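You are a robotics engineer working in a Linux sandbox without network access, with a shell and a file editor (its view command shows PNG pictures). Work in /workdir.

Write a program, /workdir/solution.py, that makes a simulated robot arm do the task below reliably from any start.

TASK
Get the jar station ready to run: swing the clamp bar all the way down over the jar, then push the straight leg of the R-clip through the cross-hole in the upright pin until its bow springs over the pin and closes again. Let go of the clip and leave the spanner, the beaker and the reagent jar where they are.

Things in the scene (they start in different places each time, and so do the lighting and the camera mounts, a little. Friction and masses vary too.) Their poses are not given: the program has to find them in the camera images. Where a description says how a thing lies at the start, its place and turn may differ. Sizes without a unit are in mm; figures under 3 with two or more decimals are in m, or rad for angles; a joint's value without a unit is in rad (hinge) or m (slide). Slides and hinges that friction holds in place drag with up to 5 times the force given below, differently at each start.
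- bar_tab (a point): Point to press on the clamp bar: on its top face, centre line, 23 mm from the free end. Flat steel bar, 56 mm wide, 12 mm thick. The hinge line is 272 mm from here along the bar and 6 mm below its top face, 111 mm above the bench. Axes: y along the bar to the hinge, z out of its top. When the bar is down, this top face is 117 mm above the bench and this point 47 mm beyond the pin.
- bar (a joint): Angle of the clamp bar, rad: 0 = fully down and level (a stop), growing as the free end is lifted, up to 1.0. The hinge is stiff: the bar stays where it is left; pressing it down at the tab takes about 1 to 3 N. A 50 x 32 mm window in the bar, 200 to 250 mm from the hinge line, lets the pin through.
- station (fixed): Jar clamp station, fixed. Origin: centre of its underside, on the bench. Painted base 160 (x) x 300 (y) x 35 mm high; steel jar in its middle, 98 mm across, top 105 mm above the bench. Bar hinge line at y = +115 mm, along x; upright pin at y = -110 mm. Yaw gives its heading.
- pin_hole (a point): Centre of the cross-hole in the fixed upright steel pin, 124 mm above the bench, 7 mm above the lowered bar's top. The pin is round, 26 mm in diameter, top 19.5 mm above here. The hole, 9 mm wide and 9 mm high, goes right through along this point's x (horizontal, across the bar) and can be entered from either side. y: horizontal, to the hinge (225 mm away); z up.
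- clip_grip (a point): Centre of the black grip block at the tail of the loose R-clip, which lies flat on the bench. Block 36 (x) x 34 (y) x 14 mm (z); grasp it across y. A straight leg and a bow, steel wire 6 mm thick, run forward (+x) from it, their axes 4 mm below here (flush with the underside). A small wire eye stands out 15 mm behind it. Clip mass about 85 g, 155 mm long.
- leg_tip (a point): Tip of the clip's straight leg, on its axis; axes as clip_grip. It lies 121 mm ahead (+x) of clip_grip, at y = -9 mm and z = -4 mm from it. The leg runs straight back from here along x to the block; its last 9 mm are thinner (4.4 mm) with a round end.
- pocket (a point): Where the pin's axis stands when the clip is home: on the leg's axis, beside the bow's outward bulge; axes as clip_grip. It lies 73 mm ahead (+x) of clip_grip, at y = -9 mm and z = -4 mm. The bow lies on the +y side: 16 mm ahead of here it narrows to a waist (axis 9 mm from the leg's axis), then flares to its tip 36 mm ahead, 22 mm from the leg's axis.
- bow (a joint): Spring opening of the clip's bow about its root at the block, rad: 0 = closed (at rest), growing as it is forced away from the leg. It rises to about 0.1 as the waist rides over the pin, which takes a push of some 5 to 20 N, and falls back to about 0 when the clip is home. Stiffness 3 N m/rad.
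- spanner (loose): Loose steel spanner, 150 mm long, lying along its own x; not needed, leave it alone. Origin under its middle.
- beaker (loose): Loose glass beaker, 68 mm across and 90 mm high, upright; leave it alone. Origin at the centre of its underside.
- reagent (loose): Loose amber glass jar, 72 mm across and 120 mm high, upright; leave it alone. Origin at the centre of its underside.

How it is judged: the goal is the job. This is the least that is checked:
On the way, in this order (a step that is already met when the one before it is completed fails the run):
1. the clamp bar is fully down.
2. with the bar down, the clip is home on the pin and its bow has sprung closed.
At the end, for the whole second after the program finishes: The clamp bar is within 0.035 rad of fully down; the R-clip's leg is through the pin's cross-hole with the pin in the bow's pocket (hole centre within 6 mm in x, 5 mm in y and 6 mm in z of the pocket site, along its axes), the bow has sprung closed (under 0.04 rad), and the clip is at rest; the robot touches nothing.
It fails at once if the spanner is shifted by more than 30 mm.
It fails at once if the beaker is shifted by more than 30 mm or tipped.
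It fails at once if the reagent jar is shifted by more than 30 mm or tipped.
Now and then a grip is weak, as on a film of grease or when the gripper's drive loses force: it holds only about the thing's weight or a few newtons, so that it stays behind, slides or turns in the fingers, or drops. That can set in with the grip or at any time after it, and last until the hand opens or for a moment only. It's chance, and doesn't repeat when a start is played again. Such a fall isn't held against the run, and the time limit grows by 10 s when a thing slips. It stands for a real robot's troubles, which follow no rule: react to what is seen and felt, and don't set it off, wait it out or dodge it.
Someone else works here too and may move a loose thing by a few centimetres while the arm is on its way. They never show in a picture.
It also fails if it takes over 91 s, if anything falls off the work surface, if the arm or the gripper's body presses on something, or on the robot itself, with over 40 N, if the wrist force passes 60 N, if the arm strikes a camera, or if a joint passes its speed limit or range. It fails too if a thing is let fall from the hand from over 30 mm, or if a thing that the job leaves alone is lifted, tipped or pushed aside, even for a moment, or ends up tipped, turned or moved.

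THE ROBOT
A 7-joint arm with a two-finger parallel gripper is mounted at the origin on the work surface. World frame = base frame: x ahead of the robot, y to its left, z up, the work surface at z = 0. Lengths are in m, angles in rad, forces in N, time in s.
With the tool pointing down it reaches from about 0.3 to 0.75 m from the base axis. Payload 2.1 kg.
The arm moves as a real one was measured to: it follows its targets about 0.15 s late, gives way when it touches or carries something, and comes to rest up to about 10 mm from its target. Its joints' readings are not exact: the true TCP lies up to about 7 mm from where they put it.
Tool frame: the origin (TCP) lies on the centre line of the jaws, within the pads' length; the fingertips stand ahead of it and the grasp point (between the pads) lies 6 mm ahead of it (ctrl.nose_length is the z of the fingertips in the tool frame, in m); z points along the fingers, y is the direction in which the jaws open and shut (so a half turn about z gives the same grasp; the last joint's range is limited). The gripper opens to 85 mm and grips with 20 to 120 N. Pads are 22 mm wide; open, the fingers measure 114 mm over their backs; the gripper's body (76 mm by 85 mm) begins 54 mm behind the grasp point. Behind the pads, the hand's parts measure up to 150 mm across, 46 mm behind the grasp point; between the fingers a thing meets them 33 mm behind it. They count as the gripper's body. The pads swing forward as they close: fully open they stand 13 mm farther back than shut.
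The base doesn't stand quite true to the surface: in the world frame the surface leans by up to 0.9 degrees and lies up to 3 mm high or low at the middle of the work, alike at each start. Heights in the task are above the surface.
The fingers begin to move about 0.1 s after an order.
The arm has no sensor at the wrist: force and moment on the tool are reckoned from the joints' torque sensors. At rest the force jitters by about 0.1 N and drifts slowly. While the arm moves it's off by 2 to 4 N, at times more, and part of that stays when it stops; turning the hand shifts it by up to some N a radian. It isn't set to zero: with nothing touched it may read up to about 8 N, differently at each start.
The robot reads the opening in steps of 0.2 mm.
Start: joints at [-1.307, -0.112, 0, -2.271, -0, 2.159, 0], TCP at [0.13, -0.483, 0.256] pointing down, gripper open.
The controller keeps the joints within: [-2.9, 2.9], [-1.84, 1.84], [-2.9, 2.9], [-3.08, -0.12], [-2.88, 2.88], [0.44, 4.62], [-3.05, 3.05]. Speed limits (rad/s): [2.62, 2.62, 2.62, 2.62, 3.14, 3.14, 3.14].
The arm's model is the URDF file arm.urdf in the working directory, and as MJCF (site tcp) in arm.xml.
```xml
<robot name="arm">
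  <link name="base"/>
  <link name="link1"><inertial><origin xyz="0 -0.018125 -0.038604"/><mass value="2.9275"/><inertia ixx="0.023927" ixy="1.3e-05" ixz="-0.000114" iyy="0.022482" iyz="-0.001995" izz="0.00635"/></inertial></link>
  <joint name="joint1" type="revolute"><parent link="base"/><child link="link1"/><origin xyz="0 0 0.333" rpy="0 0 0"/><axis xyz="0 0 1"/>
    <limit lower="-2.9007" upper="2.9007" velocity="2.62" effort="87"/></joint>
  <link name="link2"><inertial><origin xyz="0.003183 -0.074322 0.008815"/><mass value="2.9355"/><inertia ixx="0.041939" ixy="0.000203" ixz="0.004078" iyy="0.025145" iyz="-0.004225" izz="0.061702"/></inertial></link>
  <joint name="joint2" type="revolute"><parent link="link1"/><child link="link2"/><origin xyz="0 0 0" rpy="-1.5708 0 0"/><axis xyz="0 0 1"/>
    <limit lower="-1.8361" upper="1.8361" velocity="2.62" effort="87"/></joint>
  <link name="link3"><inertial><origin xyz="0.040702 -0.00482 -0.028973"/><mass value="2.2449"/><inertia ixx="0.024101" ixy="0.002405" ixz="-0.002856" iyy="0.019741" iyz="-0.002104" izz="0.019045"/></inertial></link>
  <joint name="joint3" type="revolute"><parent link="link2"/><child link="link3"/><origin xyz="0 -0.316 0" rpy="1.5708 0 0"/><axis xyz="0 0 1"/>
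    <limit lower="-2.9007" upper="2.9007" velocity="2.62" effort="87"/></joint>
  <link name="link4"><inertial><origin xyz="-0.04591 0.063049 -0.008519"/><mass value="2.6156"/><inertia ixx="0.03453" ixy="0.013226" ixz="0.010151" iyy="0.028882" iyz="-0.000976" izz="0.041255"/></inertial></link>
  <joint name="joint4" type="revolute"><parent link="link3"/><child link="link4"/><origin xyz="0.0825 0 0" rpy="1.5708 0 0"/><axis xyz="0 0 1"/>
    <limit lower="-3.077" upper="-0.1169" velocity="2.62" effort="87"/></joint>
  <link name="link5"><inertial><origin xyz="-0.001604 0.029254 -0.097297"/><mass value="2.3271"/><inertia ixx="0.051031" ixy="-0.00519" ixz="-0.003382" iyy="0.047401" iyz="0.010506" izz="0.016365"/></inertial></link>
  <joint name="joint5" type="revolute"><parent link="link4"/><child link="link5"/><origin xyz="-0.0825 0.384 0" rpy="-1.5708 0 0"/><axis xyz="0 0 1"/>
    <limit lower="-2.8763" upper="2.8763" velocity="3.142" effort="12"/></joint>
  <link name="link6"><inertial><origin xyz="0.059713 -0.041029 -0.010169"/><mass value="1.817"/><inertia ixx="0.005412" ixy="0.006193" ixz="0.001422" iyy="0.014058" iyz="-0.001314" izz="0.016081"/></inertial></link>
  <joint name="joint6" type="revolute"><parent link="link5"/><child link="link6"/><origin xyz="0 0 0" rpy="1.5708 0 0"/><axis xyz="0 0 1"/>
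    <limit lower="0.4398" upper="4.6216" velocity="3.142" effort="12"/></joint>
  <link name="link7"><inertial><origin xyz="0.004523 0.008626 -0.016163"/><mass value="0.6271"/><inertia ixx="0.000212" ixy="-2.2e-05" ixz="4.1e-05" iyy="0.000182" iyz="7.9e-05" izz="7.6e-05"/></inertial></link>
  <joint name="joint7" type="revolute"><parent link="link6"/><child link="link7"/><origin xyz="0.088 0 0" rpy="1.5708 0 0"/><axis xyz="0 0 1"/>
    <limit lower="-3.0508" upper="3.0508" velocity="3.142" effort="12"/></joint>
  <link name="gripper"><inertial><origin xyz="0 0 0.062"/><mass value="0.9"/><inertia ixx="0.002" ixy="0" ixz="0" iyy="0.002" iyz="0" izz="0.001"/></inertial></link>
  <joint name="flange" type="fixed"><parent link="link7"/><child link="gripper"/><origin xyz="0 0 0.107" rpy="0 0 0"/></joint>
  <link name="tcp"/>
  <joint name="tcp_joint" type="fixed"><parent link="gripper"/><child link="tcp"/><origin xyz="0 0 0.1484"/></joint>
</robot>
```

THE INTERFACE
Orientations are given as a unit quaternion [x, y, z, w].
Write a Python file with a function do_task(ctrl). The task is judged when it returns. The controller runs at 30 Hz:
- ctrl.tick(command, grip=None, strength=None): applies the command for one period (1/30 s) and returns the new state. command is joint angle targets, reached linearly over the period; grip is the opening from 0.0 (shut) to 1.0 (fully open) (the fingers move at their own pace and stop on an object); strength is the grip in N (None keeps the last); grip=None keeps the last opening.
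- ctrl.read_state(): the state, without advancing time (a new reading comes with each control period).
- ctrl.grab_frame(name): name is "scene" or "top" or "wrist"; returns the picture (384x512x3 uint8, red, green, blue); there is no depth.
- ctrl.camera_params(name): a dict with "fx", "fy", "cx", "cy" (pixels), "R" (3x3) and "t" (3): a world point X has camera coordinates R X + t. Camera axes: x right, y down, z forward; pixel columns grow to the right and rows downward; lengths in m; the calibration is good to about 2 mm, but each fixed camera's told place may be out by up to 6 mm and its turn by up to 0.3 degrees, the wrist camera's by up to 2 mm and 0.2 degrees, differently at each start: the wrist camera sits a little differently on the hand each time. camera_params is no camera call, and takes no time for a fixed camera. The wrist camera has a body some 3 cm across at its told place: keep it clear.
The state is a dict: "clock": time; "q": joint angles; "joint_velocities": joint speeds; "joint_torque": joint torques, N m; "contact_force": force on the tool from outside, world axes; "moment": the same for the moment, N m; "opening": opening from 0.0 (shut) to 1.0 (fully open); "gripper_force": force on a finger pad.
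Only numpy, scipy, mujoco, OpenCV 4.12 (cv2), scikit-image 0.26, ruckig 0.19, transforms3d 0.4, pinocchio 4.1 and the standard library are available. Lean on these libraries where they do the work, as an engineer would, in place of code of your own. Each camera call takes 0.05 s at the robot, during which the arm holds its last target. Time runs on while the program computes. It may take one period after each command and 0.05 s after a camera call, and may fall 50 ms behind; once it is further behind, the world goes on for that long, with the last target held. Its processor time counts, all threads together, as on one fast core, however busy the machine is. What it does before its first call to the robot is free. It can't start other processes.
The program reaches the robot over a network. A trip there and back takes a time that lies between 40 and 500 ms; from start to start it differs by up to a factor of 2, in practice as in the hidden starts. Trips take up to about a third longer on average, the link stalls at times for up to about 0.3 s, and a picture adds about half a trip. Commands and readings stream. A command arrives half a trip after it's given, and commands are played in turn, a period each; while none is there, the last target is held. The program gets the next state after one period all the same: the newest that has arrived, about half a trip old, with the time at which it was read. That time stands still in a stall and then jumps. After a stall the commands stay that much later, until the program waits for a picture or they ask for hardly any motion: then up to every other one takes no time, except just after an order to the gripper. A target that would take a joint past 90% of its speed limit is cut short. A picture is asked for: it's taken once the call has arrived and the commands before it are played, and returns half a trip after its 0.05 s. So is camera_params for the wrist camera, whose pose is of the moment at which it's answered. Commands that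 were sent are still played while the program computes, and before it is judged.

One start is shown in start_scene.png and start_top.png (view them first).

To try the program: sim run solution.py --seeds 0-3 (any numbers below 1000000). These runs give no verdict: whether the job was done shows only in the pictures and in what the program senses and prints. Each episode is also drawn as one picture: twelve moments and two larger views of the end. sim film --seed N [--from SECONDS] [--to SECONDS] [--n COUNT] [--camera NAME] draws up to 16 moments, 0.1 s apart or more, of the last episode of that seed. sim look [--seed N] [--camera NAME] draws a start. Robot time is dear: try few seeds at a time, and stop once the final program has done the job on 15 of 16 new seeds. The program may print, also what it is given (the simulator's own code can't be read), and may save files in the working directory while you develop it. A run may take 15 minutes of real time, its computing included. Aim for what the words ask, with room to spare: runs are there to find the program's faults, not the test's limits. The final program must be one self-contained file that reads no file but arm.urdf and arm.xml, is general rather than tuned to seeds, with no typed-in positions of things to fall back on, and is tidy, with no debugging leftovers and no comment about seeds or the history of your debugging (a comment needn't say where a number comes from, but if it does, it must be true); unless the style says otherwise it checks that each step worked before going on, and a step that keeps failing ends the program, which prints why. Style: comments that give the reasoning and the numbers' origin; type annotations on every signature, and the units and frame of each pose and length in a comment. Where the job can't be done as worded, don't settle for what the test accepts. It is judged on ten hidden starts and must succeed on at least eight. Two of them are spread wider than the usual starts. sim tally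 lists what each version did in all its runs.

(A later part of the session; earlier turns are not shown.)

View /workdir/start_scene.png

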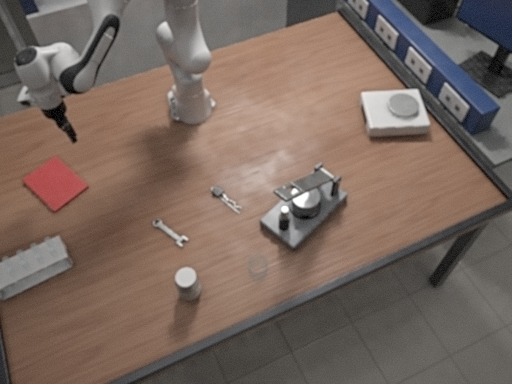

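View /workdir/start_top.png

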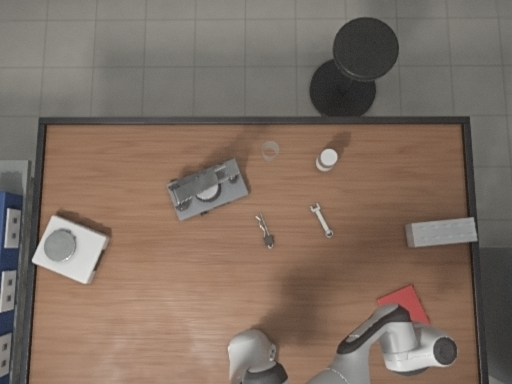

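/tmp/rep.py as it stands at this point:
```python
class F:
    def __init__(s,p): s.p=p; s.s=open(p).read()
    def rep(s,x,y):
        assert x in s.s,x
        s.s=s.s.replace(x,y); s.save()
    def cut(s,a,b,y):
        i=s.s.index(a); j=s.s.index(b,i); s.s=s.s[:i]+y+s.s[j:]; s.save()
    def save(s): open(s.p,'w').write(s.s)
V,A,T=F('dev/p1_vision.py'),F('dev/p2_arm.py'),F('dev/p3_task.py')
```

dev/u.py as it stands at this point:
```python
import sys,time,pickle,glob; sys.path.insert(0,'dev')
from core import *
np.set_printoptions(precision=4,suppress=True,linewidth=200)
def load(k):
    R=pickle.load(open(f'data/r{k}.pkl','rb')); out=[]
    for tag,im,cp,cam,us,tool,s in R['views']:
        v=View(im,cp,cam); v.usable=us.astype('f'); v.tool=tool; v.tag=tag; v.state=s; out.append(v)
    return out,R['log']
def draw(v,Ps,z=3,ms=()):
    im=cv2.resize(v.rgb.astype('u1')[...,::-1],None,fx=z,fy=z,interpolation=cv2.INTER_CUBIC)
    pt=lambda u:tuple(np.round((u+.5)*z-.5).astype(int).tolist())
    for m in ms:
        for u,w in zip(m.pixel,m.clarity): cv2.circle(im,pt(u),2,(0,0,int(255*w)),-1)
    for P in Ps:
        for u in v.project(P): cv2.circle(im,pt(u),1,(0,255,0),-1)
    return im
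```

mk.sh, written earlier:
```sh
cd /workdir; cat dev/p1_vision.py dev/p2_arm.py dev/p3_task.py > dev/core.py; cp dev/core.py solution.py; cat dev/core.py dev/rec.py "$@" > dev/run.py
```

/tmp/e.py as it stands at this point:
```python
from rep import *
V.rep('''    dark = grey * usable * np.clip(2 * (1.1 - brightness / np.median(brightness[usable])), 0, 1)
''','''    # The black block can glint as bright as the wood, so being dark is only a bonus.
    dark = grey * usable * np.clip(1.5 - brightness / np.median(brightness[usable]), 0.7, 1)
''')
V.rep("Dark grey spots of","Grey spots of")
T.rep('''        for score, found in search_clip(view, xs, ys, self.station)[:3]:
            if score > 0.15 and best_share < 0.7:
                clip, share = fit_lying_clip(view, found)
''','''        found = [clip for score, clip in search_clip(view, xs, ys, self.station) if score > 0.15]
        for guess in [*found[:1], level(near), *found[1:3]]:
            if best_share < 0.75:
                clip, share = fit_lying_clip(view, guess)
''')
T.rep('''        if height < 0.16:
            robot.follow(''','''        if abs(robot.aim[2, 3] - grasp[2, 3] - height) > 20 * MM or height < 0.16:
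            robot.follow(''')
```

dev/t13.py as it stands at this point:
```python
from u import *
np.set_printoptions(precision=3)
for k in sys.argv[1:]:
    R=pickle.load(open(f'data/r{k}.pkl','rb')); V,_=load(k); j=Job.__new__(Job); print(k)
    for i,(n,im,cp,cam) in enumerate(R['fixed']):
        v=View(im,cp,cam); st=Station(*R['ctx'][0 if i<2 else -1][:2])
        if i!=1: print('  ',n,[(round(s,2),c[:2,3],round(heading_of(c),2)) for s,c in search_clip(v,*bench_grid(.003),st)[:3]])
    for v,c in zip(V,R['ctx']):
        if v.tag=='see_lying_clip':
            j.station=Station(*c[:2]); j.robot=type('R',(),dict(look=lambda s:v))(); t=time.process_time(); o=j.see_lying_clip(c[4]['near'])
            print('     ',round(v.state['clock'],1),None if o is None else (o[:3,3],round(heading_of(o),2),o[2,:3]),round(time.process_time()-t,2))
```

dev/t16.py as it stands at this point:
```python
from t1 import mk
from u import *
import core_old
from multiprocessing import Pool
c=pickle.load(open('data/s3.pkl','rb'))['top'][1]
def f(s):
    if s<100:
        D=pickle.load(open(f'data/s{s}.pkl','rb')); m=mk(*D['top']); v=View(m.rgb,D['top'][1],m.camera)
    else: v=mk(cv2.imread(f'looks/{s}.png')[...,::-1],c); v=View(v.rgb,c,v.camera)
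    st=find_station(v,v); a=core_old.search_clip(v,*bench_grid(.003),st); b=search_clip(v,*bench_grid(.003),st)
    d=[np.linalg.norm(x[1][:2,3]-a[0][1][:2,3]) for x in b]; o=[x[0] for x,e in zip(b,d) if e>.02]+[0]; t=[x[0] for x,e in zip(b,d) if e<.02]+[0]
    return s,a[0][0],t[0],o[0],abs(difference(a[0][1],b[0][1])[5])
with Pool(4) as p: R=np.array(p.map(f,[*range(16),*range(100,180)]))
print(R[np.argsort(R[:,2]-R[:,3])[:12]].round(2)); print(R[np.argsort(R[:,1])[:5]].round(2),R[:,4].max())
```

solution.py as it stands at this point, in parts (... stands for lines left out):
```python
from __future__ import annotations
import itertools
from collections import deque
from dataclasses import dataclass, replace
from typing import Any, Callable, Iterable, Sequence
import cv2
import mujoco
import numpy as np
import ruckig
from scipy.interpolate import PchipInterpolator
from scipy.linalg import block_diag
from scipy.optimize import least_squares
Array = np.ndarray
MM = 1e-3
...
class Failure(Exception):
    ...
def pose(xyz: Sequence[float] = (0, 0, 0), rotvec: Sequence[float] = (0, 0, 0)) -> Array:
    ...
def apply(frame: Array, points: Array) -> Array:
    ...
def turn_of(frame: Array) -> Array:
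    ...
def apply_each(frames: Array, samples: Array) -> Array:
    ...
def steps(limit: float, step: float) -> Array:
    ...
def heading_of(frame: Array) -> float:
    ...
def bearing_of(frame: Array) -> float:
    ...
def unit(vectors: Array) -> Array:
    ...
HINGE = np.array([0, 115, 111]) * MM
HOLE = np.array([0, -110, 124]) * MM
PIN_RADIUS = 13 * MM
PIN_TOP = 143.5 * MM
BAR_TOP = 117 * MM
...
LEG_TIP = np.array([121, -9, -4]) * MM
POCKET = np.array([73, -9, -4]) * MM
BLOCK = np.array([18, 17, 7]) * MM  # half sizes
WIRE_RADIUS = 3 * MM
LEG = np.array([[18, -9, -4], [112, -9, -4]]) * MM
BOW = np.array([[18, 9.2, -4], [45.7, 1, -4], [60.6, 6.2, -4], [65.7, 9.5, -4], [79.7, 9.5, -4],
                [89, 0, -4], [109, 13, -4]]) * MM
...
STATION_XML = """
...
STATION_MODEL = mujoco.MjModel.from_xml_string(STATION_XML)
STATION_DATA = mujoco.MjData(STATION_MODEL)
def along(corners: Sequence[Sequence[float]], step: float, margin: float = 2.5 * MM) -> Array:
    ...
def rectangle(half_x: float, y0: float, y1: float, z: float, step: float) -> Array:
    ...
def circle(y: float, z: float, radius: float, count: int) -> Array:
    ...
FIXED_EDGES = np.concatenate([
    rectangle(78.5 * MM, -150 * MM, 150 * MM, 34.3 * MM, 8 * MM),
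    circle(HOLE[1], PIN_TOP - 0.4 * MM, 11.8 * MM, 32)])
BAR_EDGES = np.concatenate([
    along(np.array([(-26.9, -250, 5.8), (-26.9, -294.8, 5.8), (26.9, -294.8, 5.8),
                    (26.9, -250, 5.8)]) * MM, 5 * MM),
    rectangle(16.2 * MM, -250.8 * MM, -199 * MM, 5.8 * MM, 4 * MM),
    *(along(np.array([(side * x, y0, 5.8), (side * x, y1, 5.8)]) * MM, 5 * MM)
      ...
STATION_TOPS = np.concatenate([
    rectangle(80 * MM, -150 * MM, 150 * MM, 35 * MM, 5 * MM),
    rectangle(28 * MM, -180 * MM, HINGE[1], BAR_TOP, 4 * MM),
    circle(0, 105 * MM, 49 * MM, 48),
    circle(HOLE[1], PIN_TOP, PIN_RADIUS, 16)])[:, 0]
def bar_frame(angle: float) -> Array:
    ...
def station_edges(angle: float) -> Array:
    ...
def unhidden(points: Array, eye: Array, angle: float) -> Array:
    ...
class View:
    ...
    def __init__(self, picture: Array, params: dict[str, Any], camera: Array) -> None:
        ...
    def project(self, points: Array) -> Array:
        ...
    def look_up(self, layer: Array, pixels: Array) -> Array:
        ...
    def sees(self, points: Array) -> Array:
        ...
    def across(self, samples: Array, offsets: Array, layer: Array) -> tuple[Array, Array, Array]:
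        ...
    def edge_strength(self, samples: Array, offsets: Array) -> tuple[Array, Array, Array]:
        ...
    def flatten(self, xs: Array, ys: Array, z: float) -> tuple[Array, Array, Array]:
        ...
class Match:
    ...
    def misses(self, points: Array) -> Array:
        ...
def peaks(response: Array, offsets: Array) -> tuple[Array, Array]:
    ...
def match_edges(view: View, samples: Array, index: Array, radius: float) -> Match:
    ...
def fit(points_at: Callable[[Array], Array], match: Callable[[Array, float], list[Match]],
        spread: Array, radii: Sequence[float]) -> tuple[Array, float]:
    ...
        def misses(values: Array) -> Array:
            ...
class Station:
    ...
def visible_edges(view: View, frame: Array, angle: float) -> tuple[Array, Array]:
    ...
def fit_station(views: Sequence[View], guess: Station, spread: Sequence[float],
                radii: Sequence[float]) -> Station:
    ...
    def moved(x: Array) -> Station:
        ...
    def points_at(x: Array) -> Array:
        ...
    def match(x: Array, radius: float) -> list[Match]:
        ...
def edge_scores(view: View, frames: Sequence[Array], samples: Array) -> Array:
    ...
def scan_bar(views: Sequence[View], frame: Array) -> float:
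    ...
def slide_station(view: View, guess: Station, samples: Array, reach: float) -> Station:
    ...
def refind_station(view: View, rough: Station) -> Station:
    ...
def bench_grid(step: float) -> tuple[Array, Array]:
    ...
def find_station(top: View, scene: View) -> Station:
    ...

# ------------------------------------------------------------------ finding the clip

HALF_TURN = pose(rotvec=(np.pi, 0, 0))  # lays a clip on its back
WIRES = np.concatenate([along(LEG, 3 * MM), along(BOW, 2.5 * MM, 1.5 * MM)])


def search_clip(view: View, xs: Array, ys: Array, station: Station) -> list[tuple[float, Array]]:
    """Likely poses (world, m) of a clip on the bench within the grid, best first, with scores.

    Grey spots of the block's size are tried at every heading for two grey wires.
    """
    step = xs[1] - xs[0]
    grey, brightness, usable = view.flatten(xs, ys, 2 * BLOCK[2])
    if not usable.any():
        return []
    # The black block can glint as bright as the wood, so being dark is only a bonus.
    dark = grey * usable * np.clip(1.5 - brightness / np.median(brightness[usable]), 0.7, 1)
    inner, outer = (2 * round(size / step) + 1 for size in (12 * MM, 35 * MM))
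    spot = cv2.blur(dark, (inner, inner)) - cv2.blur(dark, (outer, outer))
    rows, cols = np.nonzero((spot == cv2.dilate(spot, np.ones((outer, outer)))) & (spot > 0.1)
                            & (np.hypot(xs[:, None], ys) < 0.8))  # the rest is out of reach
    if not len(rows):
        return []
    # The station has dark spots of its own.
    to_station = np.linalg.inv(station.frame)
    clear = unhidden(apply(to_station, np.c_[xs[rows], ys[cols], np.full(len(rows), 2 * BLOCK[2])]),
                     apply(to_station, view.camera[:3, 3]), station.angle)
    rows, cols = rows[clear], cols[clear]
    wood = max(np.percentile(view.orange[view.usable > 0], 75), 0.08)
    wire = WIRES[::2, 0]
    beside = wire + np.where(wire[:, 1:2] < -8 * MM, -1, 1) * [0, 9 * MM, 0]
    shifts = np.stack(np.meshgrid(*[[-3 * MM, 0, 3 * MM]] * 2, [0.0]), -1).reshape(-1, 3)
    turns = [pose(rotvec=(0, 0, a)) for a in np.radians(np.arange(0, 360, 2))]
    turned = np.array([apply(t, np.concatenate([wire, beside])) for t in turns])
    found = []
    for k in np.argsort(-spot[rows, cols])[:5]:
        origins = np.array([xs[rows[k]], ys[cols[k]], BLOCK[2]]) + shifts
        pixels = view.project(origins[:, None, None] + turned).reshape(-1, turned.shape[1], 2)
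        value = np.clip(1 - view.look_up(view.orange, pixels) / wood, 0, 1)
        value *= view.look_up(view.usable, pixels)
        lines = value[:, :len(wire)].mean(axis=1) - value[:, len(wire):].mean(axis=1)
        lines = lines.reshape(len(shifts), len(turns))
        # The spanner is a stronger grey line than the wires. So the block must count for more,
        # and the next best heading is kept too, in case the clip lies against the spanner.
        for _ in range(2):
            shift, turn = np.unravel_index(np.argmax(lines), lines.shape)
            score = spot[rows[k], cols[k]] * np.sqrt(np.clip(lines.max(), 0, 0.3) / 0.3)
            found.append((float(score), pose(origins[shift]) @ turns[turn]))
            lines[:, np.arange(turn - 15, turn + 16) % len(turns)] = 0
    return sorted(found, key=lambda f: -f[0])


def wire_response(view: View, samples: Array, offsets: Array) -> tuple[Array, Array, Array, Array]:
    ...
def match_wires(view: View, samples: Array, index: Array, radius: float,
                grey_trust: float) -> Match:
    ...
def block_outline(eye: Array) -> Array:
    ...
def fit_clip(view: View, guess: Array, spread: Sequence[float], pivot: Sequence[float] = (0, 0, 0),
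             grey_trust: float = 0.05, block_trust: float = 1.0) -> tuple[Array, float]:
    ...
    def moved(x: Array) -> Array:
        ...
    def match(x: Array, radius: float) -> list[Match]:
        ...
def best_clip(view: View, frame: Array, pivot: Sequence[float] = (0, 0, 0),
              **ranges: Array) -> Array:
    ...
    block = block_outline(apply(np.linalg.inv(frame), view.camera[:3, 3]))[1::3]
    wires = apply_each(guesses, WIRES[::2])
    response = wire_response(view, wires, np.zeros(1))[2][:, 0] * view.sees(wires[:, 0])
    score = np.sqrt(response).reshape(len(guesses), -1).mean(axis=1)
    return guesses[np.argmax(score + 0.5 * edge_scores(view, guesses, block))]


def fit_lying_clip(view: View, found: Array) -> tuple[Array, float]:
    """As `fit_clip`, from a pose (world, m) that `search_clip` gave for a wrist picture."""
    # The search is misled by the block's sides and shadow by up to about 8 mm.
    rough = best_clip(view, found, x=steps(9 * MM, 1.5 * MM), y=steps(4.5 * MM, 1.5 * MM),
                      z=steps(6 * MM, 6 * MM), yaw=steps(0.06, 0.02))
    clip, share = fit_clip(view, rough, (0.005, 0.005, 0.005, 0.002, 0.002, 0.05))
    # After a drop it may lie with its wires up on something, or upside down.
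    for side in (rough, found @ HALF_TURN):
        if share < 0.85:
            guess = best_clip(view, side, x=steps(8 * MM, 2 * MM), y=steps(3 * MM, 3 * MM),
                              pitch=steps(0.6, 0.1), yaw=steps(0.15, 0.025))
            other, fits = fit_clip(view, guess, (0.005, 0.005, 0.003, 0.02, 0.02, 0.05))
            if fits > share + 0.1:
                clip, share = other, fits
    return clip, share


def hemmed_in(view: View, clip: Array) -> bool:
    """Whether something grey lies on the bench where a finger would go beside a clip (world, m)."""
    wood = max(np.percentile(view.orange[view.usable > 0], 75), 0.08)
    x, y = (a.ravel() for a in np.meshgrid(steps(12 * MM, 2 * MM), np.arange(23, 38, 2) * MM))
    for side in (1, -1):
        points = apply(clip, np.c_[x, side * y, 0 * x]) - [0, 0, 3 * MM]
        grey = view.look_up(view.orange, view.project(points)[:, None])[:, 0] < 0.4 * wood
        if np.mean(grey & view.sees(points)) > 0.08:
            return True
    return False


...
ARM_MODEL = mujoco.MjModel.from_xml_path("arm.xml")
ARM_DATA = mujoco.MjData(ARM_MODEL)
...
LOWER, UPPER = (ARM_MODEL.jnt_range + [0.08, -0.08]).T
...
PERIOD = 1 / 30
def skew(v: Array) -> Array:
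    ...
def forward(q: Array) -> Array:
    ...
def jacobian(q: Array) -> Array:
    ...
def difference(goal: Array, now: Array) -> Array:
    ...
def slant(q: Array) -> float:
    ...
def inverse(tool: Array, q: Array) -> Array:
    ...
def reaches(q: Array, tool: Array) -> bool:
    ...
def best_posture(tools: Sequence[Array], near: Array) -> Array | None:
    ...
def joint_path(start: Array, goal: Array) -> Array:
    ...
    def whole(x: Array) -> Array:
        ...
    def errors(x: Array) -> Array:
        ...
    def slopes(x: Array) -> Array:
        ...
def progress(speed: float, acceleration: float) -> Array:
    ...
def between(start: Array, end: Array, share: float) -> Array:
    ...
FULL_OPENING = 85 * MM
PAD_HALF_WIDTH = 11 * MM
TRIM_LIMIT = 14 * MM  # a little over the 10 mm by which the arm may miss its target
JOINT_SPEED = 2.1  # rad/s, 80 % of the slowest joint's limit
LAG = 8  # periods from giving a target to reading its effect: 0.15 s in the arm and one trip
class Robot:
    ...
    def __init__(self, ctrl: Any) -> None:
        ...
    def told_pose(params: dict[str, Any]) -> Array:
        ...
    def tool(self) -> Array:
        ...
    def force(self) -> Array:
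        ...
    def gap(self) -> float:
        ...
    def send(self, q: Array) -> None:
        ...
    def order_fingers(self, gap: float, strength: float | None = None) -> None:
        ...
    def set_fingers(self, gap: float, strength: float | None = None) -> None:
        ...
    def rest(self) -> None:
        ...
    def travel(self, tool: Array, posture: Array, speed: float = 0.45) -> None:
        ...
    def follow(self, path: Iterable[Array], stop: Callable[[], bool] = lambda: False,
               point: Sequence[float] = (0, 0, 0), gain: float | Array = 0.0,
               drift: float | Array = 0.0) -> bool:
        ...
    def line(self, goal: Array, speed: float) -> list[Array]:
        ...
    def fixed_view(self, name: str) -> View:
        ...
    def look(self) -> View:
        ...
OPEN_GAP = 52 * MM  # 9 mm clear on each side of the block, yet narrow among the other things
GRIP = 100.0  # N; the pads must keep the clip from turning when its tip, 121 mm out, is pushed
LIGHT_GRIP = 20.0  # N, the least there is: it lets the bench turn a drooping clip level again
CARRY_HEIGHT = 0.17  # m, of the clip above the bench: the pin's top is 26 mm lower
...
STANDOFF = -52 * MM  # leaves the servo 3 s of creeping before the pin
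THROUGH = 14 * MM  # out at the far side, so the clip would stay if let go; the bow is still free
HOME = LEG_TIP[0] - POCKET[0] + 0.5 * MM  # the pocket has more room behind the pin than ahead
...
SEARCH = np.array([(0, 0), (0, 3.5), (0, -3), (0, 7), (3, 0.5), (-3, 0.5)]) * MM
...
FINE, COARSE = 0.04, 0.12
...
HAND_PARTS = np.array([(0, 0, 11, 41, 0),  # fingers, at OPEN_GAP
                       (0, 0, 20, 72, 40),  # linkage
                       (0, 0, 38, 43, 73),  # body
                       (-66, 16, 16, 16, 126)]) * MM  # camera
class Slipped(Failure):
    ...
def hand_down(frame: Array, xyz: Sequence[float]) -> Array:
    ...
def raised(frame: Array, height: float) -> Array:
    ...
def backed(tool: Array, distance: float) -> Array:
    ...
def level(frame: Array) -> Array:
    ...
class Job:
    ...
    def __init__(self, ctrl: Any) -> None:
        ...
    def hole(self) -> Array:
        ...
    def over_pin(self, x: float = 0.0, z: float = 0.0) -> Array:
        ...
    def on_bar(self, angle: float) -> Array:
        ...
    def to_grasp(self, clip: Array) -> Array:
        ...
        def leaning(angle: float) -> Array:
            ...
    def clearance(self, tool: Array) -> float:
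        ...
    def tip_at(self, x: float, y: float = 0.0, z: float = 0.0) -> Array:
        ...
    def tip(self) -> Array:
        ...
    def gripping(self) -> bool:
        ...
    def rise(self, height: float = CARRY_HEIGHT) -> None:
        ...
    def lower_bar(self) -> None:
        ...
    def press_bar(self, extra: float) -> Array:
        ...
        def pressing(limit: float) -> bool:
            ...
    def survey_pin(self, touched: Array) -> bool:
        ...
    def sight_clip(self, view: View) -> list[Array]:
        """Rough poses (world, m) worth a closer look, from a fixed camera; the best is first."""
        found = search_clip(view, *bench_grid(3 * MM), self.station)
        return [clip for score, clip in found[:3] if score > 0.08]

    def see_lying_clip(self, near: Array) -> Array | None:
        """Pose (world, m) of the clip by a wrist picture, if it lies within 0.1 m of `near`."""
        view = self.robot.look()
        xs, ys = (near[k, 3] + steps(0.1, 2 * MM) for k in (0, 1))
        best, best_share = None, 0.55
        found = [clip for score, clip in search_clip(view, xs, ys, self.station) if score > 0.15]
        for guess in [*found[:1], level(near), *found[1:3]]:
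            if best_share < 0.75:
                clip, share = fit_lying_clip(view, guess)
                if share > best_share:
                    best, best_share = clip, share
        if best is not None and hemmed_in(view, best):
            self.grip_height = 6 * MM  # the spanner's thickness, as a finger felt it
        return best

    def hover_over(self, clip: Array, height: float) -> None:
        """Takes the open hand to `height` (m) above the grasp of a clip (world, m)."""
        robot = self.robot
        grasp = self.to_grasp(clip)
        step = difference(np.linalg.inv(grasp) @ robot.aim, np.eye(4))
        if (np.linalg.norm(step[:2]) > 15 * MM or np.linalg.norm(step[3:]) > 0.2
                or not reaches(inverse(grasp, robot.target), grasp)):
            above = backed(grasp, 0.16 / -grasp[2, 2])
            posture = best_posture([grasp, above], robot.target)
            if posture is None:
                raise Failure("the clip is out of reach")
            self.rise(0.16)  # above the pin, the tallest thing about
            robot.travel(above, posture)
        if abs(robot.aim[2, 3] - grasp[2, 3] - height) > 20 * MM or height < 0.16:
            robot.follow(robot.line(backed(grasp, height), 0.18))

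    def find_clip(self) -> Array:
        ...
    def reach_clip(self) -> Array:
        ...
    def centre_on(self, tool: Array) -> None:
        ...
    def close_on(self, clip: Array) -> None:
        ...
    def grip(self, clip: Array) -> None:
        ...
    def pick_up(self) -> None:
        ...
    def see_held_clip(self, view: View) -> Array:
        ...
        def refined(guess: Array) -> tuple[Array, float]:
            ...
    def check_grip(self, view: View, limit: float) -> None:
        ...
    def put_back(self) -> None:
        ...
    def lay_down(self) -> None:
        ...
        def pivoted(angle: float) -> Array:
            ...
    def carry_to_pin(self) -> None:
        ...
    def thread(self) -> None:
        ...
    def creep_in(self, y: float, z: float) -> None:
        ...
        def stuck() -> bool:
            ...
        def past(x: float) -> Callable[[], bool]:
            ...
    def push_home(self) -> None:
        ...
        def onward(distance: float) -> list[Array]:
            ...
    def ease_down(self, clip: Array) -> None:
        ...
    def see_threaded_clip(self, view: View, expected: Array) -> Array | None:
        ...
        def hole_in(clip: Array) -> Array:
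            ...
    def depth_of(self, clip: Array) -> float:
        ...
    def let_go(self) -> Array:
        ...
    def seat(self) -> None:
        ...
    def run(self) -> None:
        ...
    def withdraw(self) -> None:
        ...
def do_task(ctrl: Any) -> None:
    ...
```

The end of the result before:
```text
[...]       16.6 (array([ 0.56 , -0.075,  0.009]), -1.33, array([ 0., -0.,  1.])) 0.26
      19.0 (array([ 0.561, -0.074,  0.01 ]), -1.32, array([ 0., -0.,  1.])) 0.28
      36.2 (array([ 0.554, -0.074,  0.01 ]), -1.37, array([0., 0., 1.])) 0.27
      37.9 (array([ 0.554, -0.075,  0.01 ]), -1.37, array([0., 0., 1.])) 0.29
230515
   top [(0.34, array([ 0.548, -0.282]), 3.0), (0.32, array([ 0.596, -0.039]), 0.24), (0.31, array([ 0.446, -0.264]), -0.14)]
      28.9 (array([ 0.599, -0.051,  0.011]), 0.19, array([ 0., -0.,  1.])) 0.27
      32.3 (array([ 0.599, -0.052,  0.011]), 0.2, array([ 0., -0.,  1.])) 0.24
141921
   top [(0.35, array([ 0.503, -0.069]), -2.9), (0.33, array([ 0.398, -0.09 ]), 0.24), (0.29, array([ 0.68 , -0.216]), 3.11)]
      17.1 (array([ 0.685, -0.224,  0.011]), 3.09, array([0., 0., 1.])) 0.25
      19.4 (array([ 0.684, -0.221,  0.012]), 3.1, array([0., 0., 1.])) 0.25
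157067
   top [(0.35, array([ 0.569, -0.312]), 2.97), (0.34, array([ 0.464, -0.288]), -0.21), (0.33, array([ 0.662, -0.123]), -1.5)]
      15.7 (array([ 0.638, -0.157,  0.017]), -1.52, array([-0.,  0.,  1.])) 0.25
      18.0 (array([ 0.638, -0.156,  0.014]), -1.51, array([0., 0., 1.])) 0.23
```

```bash
cd /workdir && cat > /tmp/e.py <<'E'
from rep import *
V.cut("def search_clip","    step = xs[1]",'''def search_clip(view: View, xs: Array, ys: Array, station: Station,
                glint: float) -> list[tuple[float, Array]]:
    """Likely poses (world, m) of a clip on the bench within the grid, best first, with scores.

    Dark grey spots of the block's size are tried at every heading for two grey wires. The black
    block can glint as bright as the spanner; a bright grey counts `glint` (0 .. 1) of a dark one.
    """
''')
V.cut("    # The black block can glint as bright as the wood","    inner, outer =","    dark = grey * usable * np.clip(2 * (1.1 - brightness / np.median(brightness[usable])), glint, 1)\n")
V.cut("def fit_lying_clip","def hemmed_in",'''def fit_lying_clip(view: View, guesses: Sequence[Array]) -> tuple[Array, float]:
    """As `fit_clip`, for a wrist picture and a few guesses (world, m) of where the clip lies."""
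    flat = []
    for guess in guesses:
        # A guess is misled by the block's sides and shadow by up to about 8 mm.
        rough = best_clip(view, guess, x=steps(9 * MM, 1.5 * MM), y=steps(4.5 * MM, 1.5 * MM),
                          z=steps(6 * MM, 6 * MM), yaw=steps(0.06, 0.02))
        clip, share = fit_clip(view, rough, (0.005, 0.005, 0.005, 0.002, 0.002, 0.05))
        if share > 0.85:
            return clip, share
        flat.append((share, clip, rough, guess))
    flat.sort(key=lambda f: -f[0])
    share, clip = flat[0][:2]
    # After a drop it may lie with its wires up on something, or upside down.
    for _, _, rough, guess in flat:
        for side in (rough, guess @ HALF_TURN):
            tilted = best_clip(view, side, x=steps(8 * MM, 2 * MM), y=steps(3 * MM, 3 * MM),
                               pitch=steps(0.6, 0.1), yaw=steps(0.15, 0.025))
            other, fits = fit_clip(view, tilted, (0.005, 0.005, 0.003, 0.02, 0.02, 0.05))
            if fits > share + 0.1:
                clip, share = other, fits
        if share > 0.7:
            break
    return clip, share


''')
T.rep("*bench_grid(3 * MM), self.station)","*bench_grid(3 * MM), self.station, glint=0.25)")
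T.cut("        best, best_share = None","    def hover_over",'''        found = [clip for _, clip in search_clip(view, xs, ys, self.station, glint=0.7)]
        clip, share = fit_lying_clip(view, [*found[:1], level(near), *found[1:3]])
        if share < 0.6:
            return None
        if hemmed_in(view, clip):
            self.grip_height = 6 * MM  # clears the spanner, which is about as thick as the wires
        return clip

''')
for f in ('dev/t13.py','dev/t16.py'):
    X=F(f); X.s=X.s.replace("bench_grid(.003),st)[","bench_grid(.003),st,.25)[").replace("b=search_clip(v,*bench_grid(.003),st)","b=search_clip(v,*bench_grid(.003),st,.25)"); X.save()
E
PYTHONPATH=/tmp python /tmp/e.py; sh dev/mk.sh; export OMP_NUM_THREADS=1; python dev/t16.py 2>&1 | tail -17;  python dev/t13.py 138875 191000 211796 281241 230515 141921 | cut -c1-170
```

```text
[[ 14.     0.24   0.2    0.15   0.  ]
 [170.     0.26   0.21   0.14   0.  ]
 [111.     0.24   0.22   0.15   0.  ]
 [121.     0.27   0.26   0.17   0.  ]
 [177.     0.22   0.21   0.12   0.  ]
 [ 15.     0.22   0.21   0.11   0.  ]
 [124.     0.26   0.21   0.1    0.  ]
 [119.     0.32   0.3    0.17   0.  ]
 [171.     0.26   0.25   0.11   0.  ]
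 [143.     0.29   0.26   0.12   0.  ]
 [173.     0.24   0.24   0.09   0.  ]
 [179.     0.3    0.28   0.13   0.  ]]
[[177.     0.22   0.21   0.12   0.  ]
 [ 15.     0.22   0.21   0.11   0.  ]
 [ 14.     0.24   0.2    0.15   0.  ]
 [111.     0.24   0.22   0.15   0.  ]
 [173.     0.24   0.24   0.09   0.  ]] 0.0349065850398825
138875
   top [(0.21, array([ 0.53 , -0.198]), 1.75), (0.15, array([ 0.53 , -0.192]), -1.43), (0.11, array([ 0.53 , -0.294]), 3.04)]
   top [(0.22, array([ 0.53 , -0.198]), 1.75), (0.16, array([ 0.53 , -0.192]), -1.43), (0.11, array([ 0.53 , -0.294]), 3.04)]
   top [(0.21, array([ 0.53 , -0.198]), 1.75), (0.15, array([ 0.53 , -0.192]), -1.43), (0.11, array([ 0.53 , -0.294]), 3.04)]
      17.7 (array([ 0.536, -0.214,  0.008]), 1.72, array([ 0., -0.,  1.])) 0.28
      20.0 (array([ 0.536, -0.211,  0.011]), 1.72, array([ 0., -0.,  1.])) 0.31
      21.9 (array([ 0.536, -0.211,  0.011]), 1.72, array([ 0., -0.,  1.])) 2.07
      23.0 (array([ 0.536, -0.211,  0.011]), 1.72, array([ 0., -0.,  1.])) 1.85
      25.1 (array([ 0.536, -0.211,  0.011]), 1.72, array([ 0., -0.,  1.])) 1.84
      26.1 (array([ 0.536, -0.211,  0.011]), 1.72, array([ 0., -0.,  1.])) 2.68
      32.8 (array([ 0.536, -0.213,  0.01 ]), 1.72, array([ 0., -0.,  1.])) 0.42
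      35.1 (array([ 0.536, -0.211,  0.011]), 1.72, array([ 0., -0.,  1.])) 0.46
      36.5 (array([ 0.536, -0.211,  0.011]), 1.72, array([ 0., -0.,  1.])) 0.34
      43.4 (array([ 0.536, -0.213,  0.01 ]), 1.72, array([ 0., -0.,  1.])) 0.4
191000
   top [(0.47, array([ 0.575, -0.192]), -2.86), (0.24, array([ 0.569, -0.195]), 0.42), (0.13, array([ 0.425, -0.021]), -0.52)]
   top [(0.45, array([ 0.542, -0.102]), 2.51), (0.45, array([ 0.548, -0.102]), -2.06), (0.14, array([ 0.422, -0.018]), -0.52)]
      16.3 (array([ 0.551, -0.207,  0.014]), -2.86, array([0., 0., 1.])) 0.44
      18.6 (array([ 0.551, -0.206,  0.013]), -2.86, array([0., 0., 1.])) 0.42
      24.8 (array([ 0.556, -0.21 ,  0.013]), -2.86, array([0., 0., 1.])) 0.45
      26.1 (array([ 0.556, -0.21 ,  0.013]), -2.86, array([0., 0., 1.])) 0.43
      43.1 (array([ 0.547, -0.109,  0.015]), -2.12, array([ 0., -0.,  1.])) 0.43
      46.3 (array([ 0.545, -0.108,  0.012]), -2.12, array([0., 0., 1.])) 0.48
211796
   top [(0.36, array([ 0.497, -0.18 ]), 0.98), (0.16, array([ 0.5  , -0.177]), -2.16), (0.14, array([ 0.407, -0.288]), -0.1)]
   top [(0.39, array([0.383, 0.009]), 0.28), (0.17, array([0.389, 0.012]), -2.86), (0.14, array([ 0.407, -0.288]), -0.1)]
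      18.1 (array([ 0.502, -0.188,  0.011]), 0.96, array([-0., -0.,  1.])) 0.42
      20.0 (array([ 0.502, -0.186,  0.009]), 0.96, array([-0., -0.,  1.])) 0.35
      48.8 (array([0.388, 0.003, 0.013]), 0.22, array([0., 0., 1.])) 0.42
      50.6 (array([0.389, 0.006, 0.013]), 0.25, array([ 0.296, -0.011,  0.955])) 2.91
      59.7 (array([0.388, 0.006, 0.014]), 0.25, array([ 0.222, -0.005,  0.975])) 2.82
      61.2 (array([0.389, 0.004, 0.015]), 0.27, array([ 0.288, -0.012,  0.957])) 2.44
281241
   top [(0.48, array([ 0.446, -0.072]), -0.63), (0.25, array([ 0.446, -0.069]), 0.94), (0.14, array([ 0.452, -0.312]), -0.35)]
      16.8 (array([ 0.457, -0.061,  0.012]), -0.64, array([0., 0., 1.])) 0.22
      20.9 (array([ 0.457, -0.056,  0.013]), -0.64, array([ 0., -0.,  1.])) 0.22
      28.4 (array([ 0.465, -0.043,  0.013]), -0.69, array([-0.,  0.,  1.])) 1.71
      32.3 (array([ 0.467, -0.044,  0.01 ]), -0.69, array([0., 0., 1.])) 0.24
      40.2 (array([ 0.469, -0.04 ,  0.012]), -0.7, array([-0., -0.,  1.])) 0.2
      45.5 (array([ 0.469, -0.043,  0.011]), -0.7, array([0., 0., 1.])) 0.23
230515
   top [(0.37, array([ 0.596, -0.039]), 0.24), (0.19, array([ 0.596, -0.036]), -2.83), (0.14, array([ 0.443, -0.264]), -0.14)]
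      28.9 (array([ 0.599, -0.051,  0.011]), 0.19, array([ 0., -0.,  1.])) 0.21
      32.3 (array([ 0.599, -0.052,  0.011]), 0.2, array([ 0., -0.,  1.])) 0.21
141921
   top [(0.21, array([ 0.674, -0.213]), -3.11), (0.15, array([ 0.398, -0.09 ]), 0.24), (0.13, array([ 0.509, -0.069]), -2.93)]
      17.1 (array([ 0.685, -0.224,  0.011]), 3.09, array([0., 0., 1.])) 0.22
      19.4 (array([ 0.684, -0.221,  0.012]), 3.1, array([0., 0., 1.])) 0.22
```

```bash
cd /workdir && sh dev/mk.sh dev/slip.py; sim run dev/run.py --seeds 15,12
```

```text
seed 15: stopped at 91.01 s: out of time (91.01 s, 1.44 s of it while the program computed)
  peaks (forces smoothed over 0.04 s; joint_speed as a share of its limit): {'wrist_N': 14.81, 'joint_speed': 0.57}
  printed:
      0.0 __init__ (array([0.578, 0.283]), -0.52, np.float64(0.7), 0.86, array([ 0.5,  0.1, -0. , -2.3, -0. ,  2.4, -2.2]))
      refind [0.59  0.272 0.008] [-0.006 -0.022 -0.554] 0.68 0.91
     10.7 press_bar [500.044 136.617 119.468]
       vis [529.214 182.479 129.047] -0.007 touch-vis -2.5
     13.7 survey_pin (True, array([529.139, 182.53 , 128.043]), array([-0.005, -0.021, -0.549]), 0.82)
      [0.95] 17.6 see_lying_clip (array([ 536.211, -213.523,    8.427]), array([-0.   , -0.   ,  1.717]))
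      [0.88] 19.9 see_lying_clip (array([ 536.301, -210.651,   10.966]), array([ 0.   , -0.   ,  1.724]))
     23.4 close_on [-0.8  5.1 20.1] [-13.  -5. -19.] tip [-121.6   -6.2   23.4]
      [0.89]  [0.89] 24.9 see_held_clip [-2.2  1.  20. ] [-14.   1.  19.] tip [-123.4   -5.8   24.1] gap 31.2 100N tip [ 144.1 -231.2 -112.1]
     24.9 pick_up [-2.1  1.  20. ] [-13.  -5.  20.] tip [-123.3   -5.7   23.3]
      [0.67]  [0.90] 29.7 see_held_clip [-1.7  0.9 20. ] [-13.  39.   9.] tip [-122.5   -7.1   28.6] gap 31.2 100N tip [-54.6  -6.   -2.5]
    Starting over with the clip: the clip slid 0 mm and drooped 0.04 rad.
     37.0 put_back 
      [0.98] 39.1 see_lying_clip (array([ 526.995, -211.256,   10.21 ]), array([ 0.  , -0.  ,  1.76]))
      [0.86] 40.9 see_lying_clip (array([ 527.333, -208.978,   10.812]), array([ 0.   , -0.   ,  1.767]))
     44.5 close_on [-1.1  4.9 20.2] [-14.  -6.   8.] tip [-122.2   -3.2   23.4]
      [0.89]  [0.89] 46.0 see_held_clip [-2.2  1.  19.9] [-14.  -3.  30.] tip [-123.5   -4.4   23.5] gap 31.2 100N tip [ 132.9 -237.  -111.9]
     46.0 pick_up [-2.2  1.  19.9] [-14.  -6.  31.] tip [-123.4   -4.3   23.1]
      [0.76]  [0.87] 50.8 see_held_clip [-1.7  1.2 19.8] [-14. 104.   8.] tip [-121.7   -7.    36.2] gap 31.2 99N tip [-54.1  -6.2  -2.5]
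    Starting over with the clip: the clip slid 1 mm and drooped 0.11 rad.
     57.8 put_back 
      [0.95] 59.8 see_lying_clip (array([ 518.236, -208.859,   10.082]), array([ 0.   , -0.   ,  1.816]))
      [0.88] 61.6 see_lying_clip (array([ 518.618, -206.837,   10.848]), array([ 0.   , -0.   ,  1.823]))
     65.3 close_on [-1.4  5.1 20. ] [-14.  -4.   9.] tip [-122.5   -2.9   23.4]
      [0.93]  [0.93] 66.7 see_held_clip [-2.6  1.  20. ] [-14.  -7.  33.] tip [-123.8   -4.1   23.1] gap 31.2 99N tip [ 118.7 -244.1 -111.6]
     66.7 pick_up [-2.5  1.  20. ] [-14.  -4.  32.] tip [-123.8   -4.1   23.4]
      [0.73]  [0.85] 71.6 see_held_clip [-2.1  1.2 19.9] [-13. 114.   8.] tip [-121.9   -7.    37.6] gap 31.2 99N tip [-54.8  -6.1  -2.7]
    Starting over with the clip: the clip slid 1 mm and drooped 0.12 rad.
     78.6 put_back 
      [0.93] 80.7 see_lying_clip (array([ 509.671, -206.444,   10.384]), array([ 0.   , -0.   ,  1.872]))
      [0.87] 82.5 see_lying_clip (array([ 510.139, -204.296,   10.231]), array([ 0.  , -0.  ,  1.88]))
     86.1 close_on [-1.2  5.5 20.4] [-12.  -2.   7.] tip [-122.3   -2.7   24. ]
      [0.90]  [0.94] 87.5 see_held_clip [-2.5  1.1 19.9] [-13.   5.  36.] tip [-123.8   -3.6   24.4] gap 31.2 99N tip [ 104.7 -251.6 -111.9]
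     87.5 pick_up [-2.4  1.1 19.9] [-12.  -2.  36.] tip [-123.6   -3.5   23.6]
    rec 138875
seed 12: ran (45.11 s, 0.75 s of it while the program computed)
  peaks (forces smoothed over 0.04 s; joint_speed as a share of its limit): {'wrist_N': 14.51, 'joint_speed': 0.6}
  printed:
      0.0 __init__ (array([0.687, 0.134]), -0.04, np.float64(0.6), 0.83, array([-0.7,  0.5,  0.8, -2. , -0.4,  2.2, -2.8]))
      refind [0.695 0.123 0.007] [-0.001 -0.019 -0.063] 0.61 0.91
     10.0 press_bar [676.376 -39.211 122.44 ]
       vis [685.788  15.534 131.059] -0.005 touch-vis -1.5
     13.1 survey_pin (True, array([685.531,  15.861, 130.444]), array([-0.001, -0.019, -0.061]), 0.85)
      [0.94] 17.3 see_lying_clip (array([ 467.238, -279.882,   10.018]), array([-0.   , -0.   ,  1.399]))
      [0.91] 19.6 see_lying_clip (array([ 468.518, -277.103,   11.833]), array([-0.   , -0.   ,  1.408]))
     23.2 close_on [-0.6  3.3 19.6] [-15.  -4.   4.] tip [-121.7   -5.2   23. ]
      [0.92]  [0.93] 24.6 see_held_clip [-1.7 -1.1 20.1] [-15.  -4.  32.] tip [-123.    -6.3   23.5] gap 31.2 100N tip [-170.1 -189.3 -101.6]
     24.6 pick_up [-1.6 -0.8 20.1] [-15.  -4.  28.] tip [-122.8   -6.5   23.6]
      [0.83]  [0.87] 29.8 see_held_clip [-1.6 -1.5 20.1] [-15. -16.  35.] tip [-122.8   -6.2   22.1] gap 31.2 100N tip [-59.8  -1.5  -2.9]
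      [0.75]  [0.36] 36.6 see_held_clip [-1.2 -1.  20.1] [-15. -19.  29.] tip [-122.5   -6.6   21.7] gap 31.2 100N tip [16.4  0.7 -0.7]
      [0.59] 39.0 see_threaded_clip (36.9, array([ 84.1, -11.1,  -3.8]), array([ 0.018, -0.044, -0.004]))
     41.2 push_home [48.816 -1.325 -0.497]
      [0.75] 42.2 see_threaded_clip (46.7, array([ 74.3, -10.4,  -4.4]), array([-0.026, -0.173,  0.016]))
    The bar is down and the clip is home.
    rec 37903
seed 12 drawn, picture: /workdir/pics/film_45_12.png
seed 15 drawn, picture: /workdir/pics/film_45_15.png
2 run
```

```bash
cd /workdir && cat > dev/t17.py <<'E'
from u import *
k=sys.argv[1]; R=pickle.load(open(f'data/r{k}.pkl','rb')); V,_=load(k); j=Job.__new__(Job); T=[]
for i,(v,c) in enumerate(zip(V,R['ctx'])):
    if v.tag in('thread','pick_up'):
        j.robot=type('R',(),dict(tool=v.tool))(); j.held=c[2] if v.tag=='thread' else R['ctx'][min(i+1,len(V)-1)][2]; s=j.see_held_clip(v)
        im=draw(v,[apply(v.tool@j.held,WIRES[::2,0])],3)
        for u in v.project(apply(v.tool@s,np.r_[WIRES[::2,0],block_outline(apply(np.linalg.inv(v.tool@s),v.camera[:3,3]))[:,0]])): cv2.circle(im,tuple(np.round((u+.5)*3-.5).astype(int).tolist()),1,(0,0,255),-1)
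        T.append(im[:930,680:1030])
cv2.imwrite('m.png',np.hstack(T[:6]))
E
python dev/t17.py 138875
```

View /workdir/m.png

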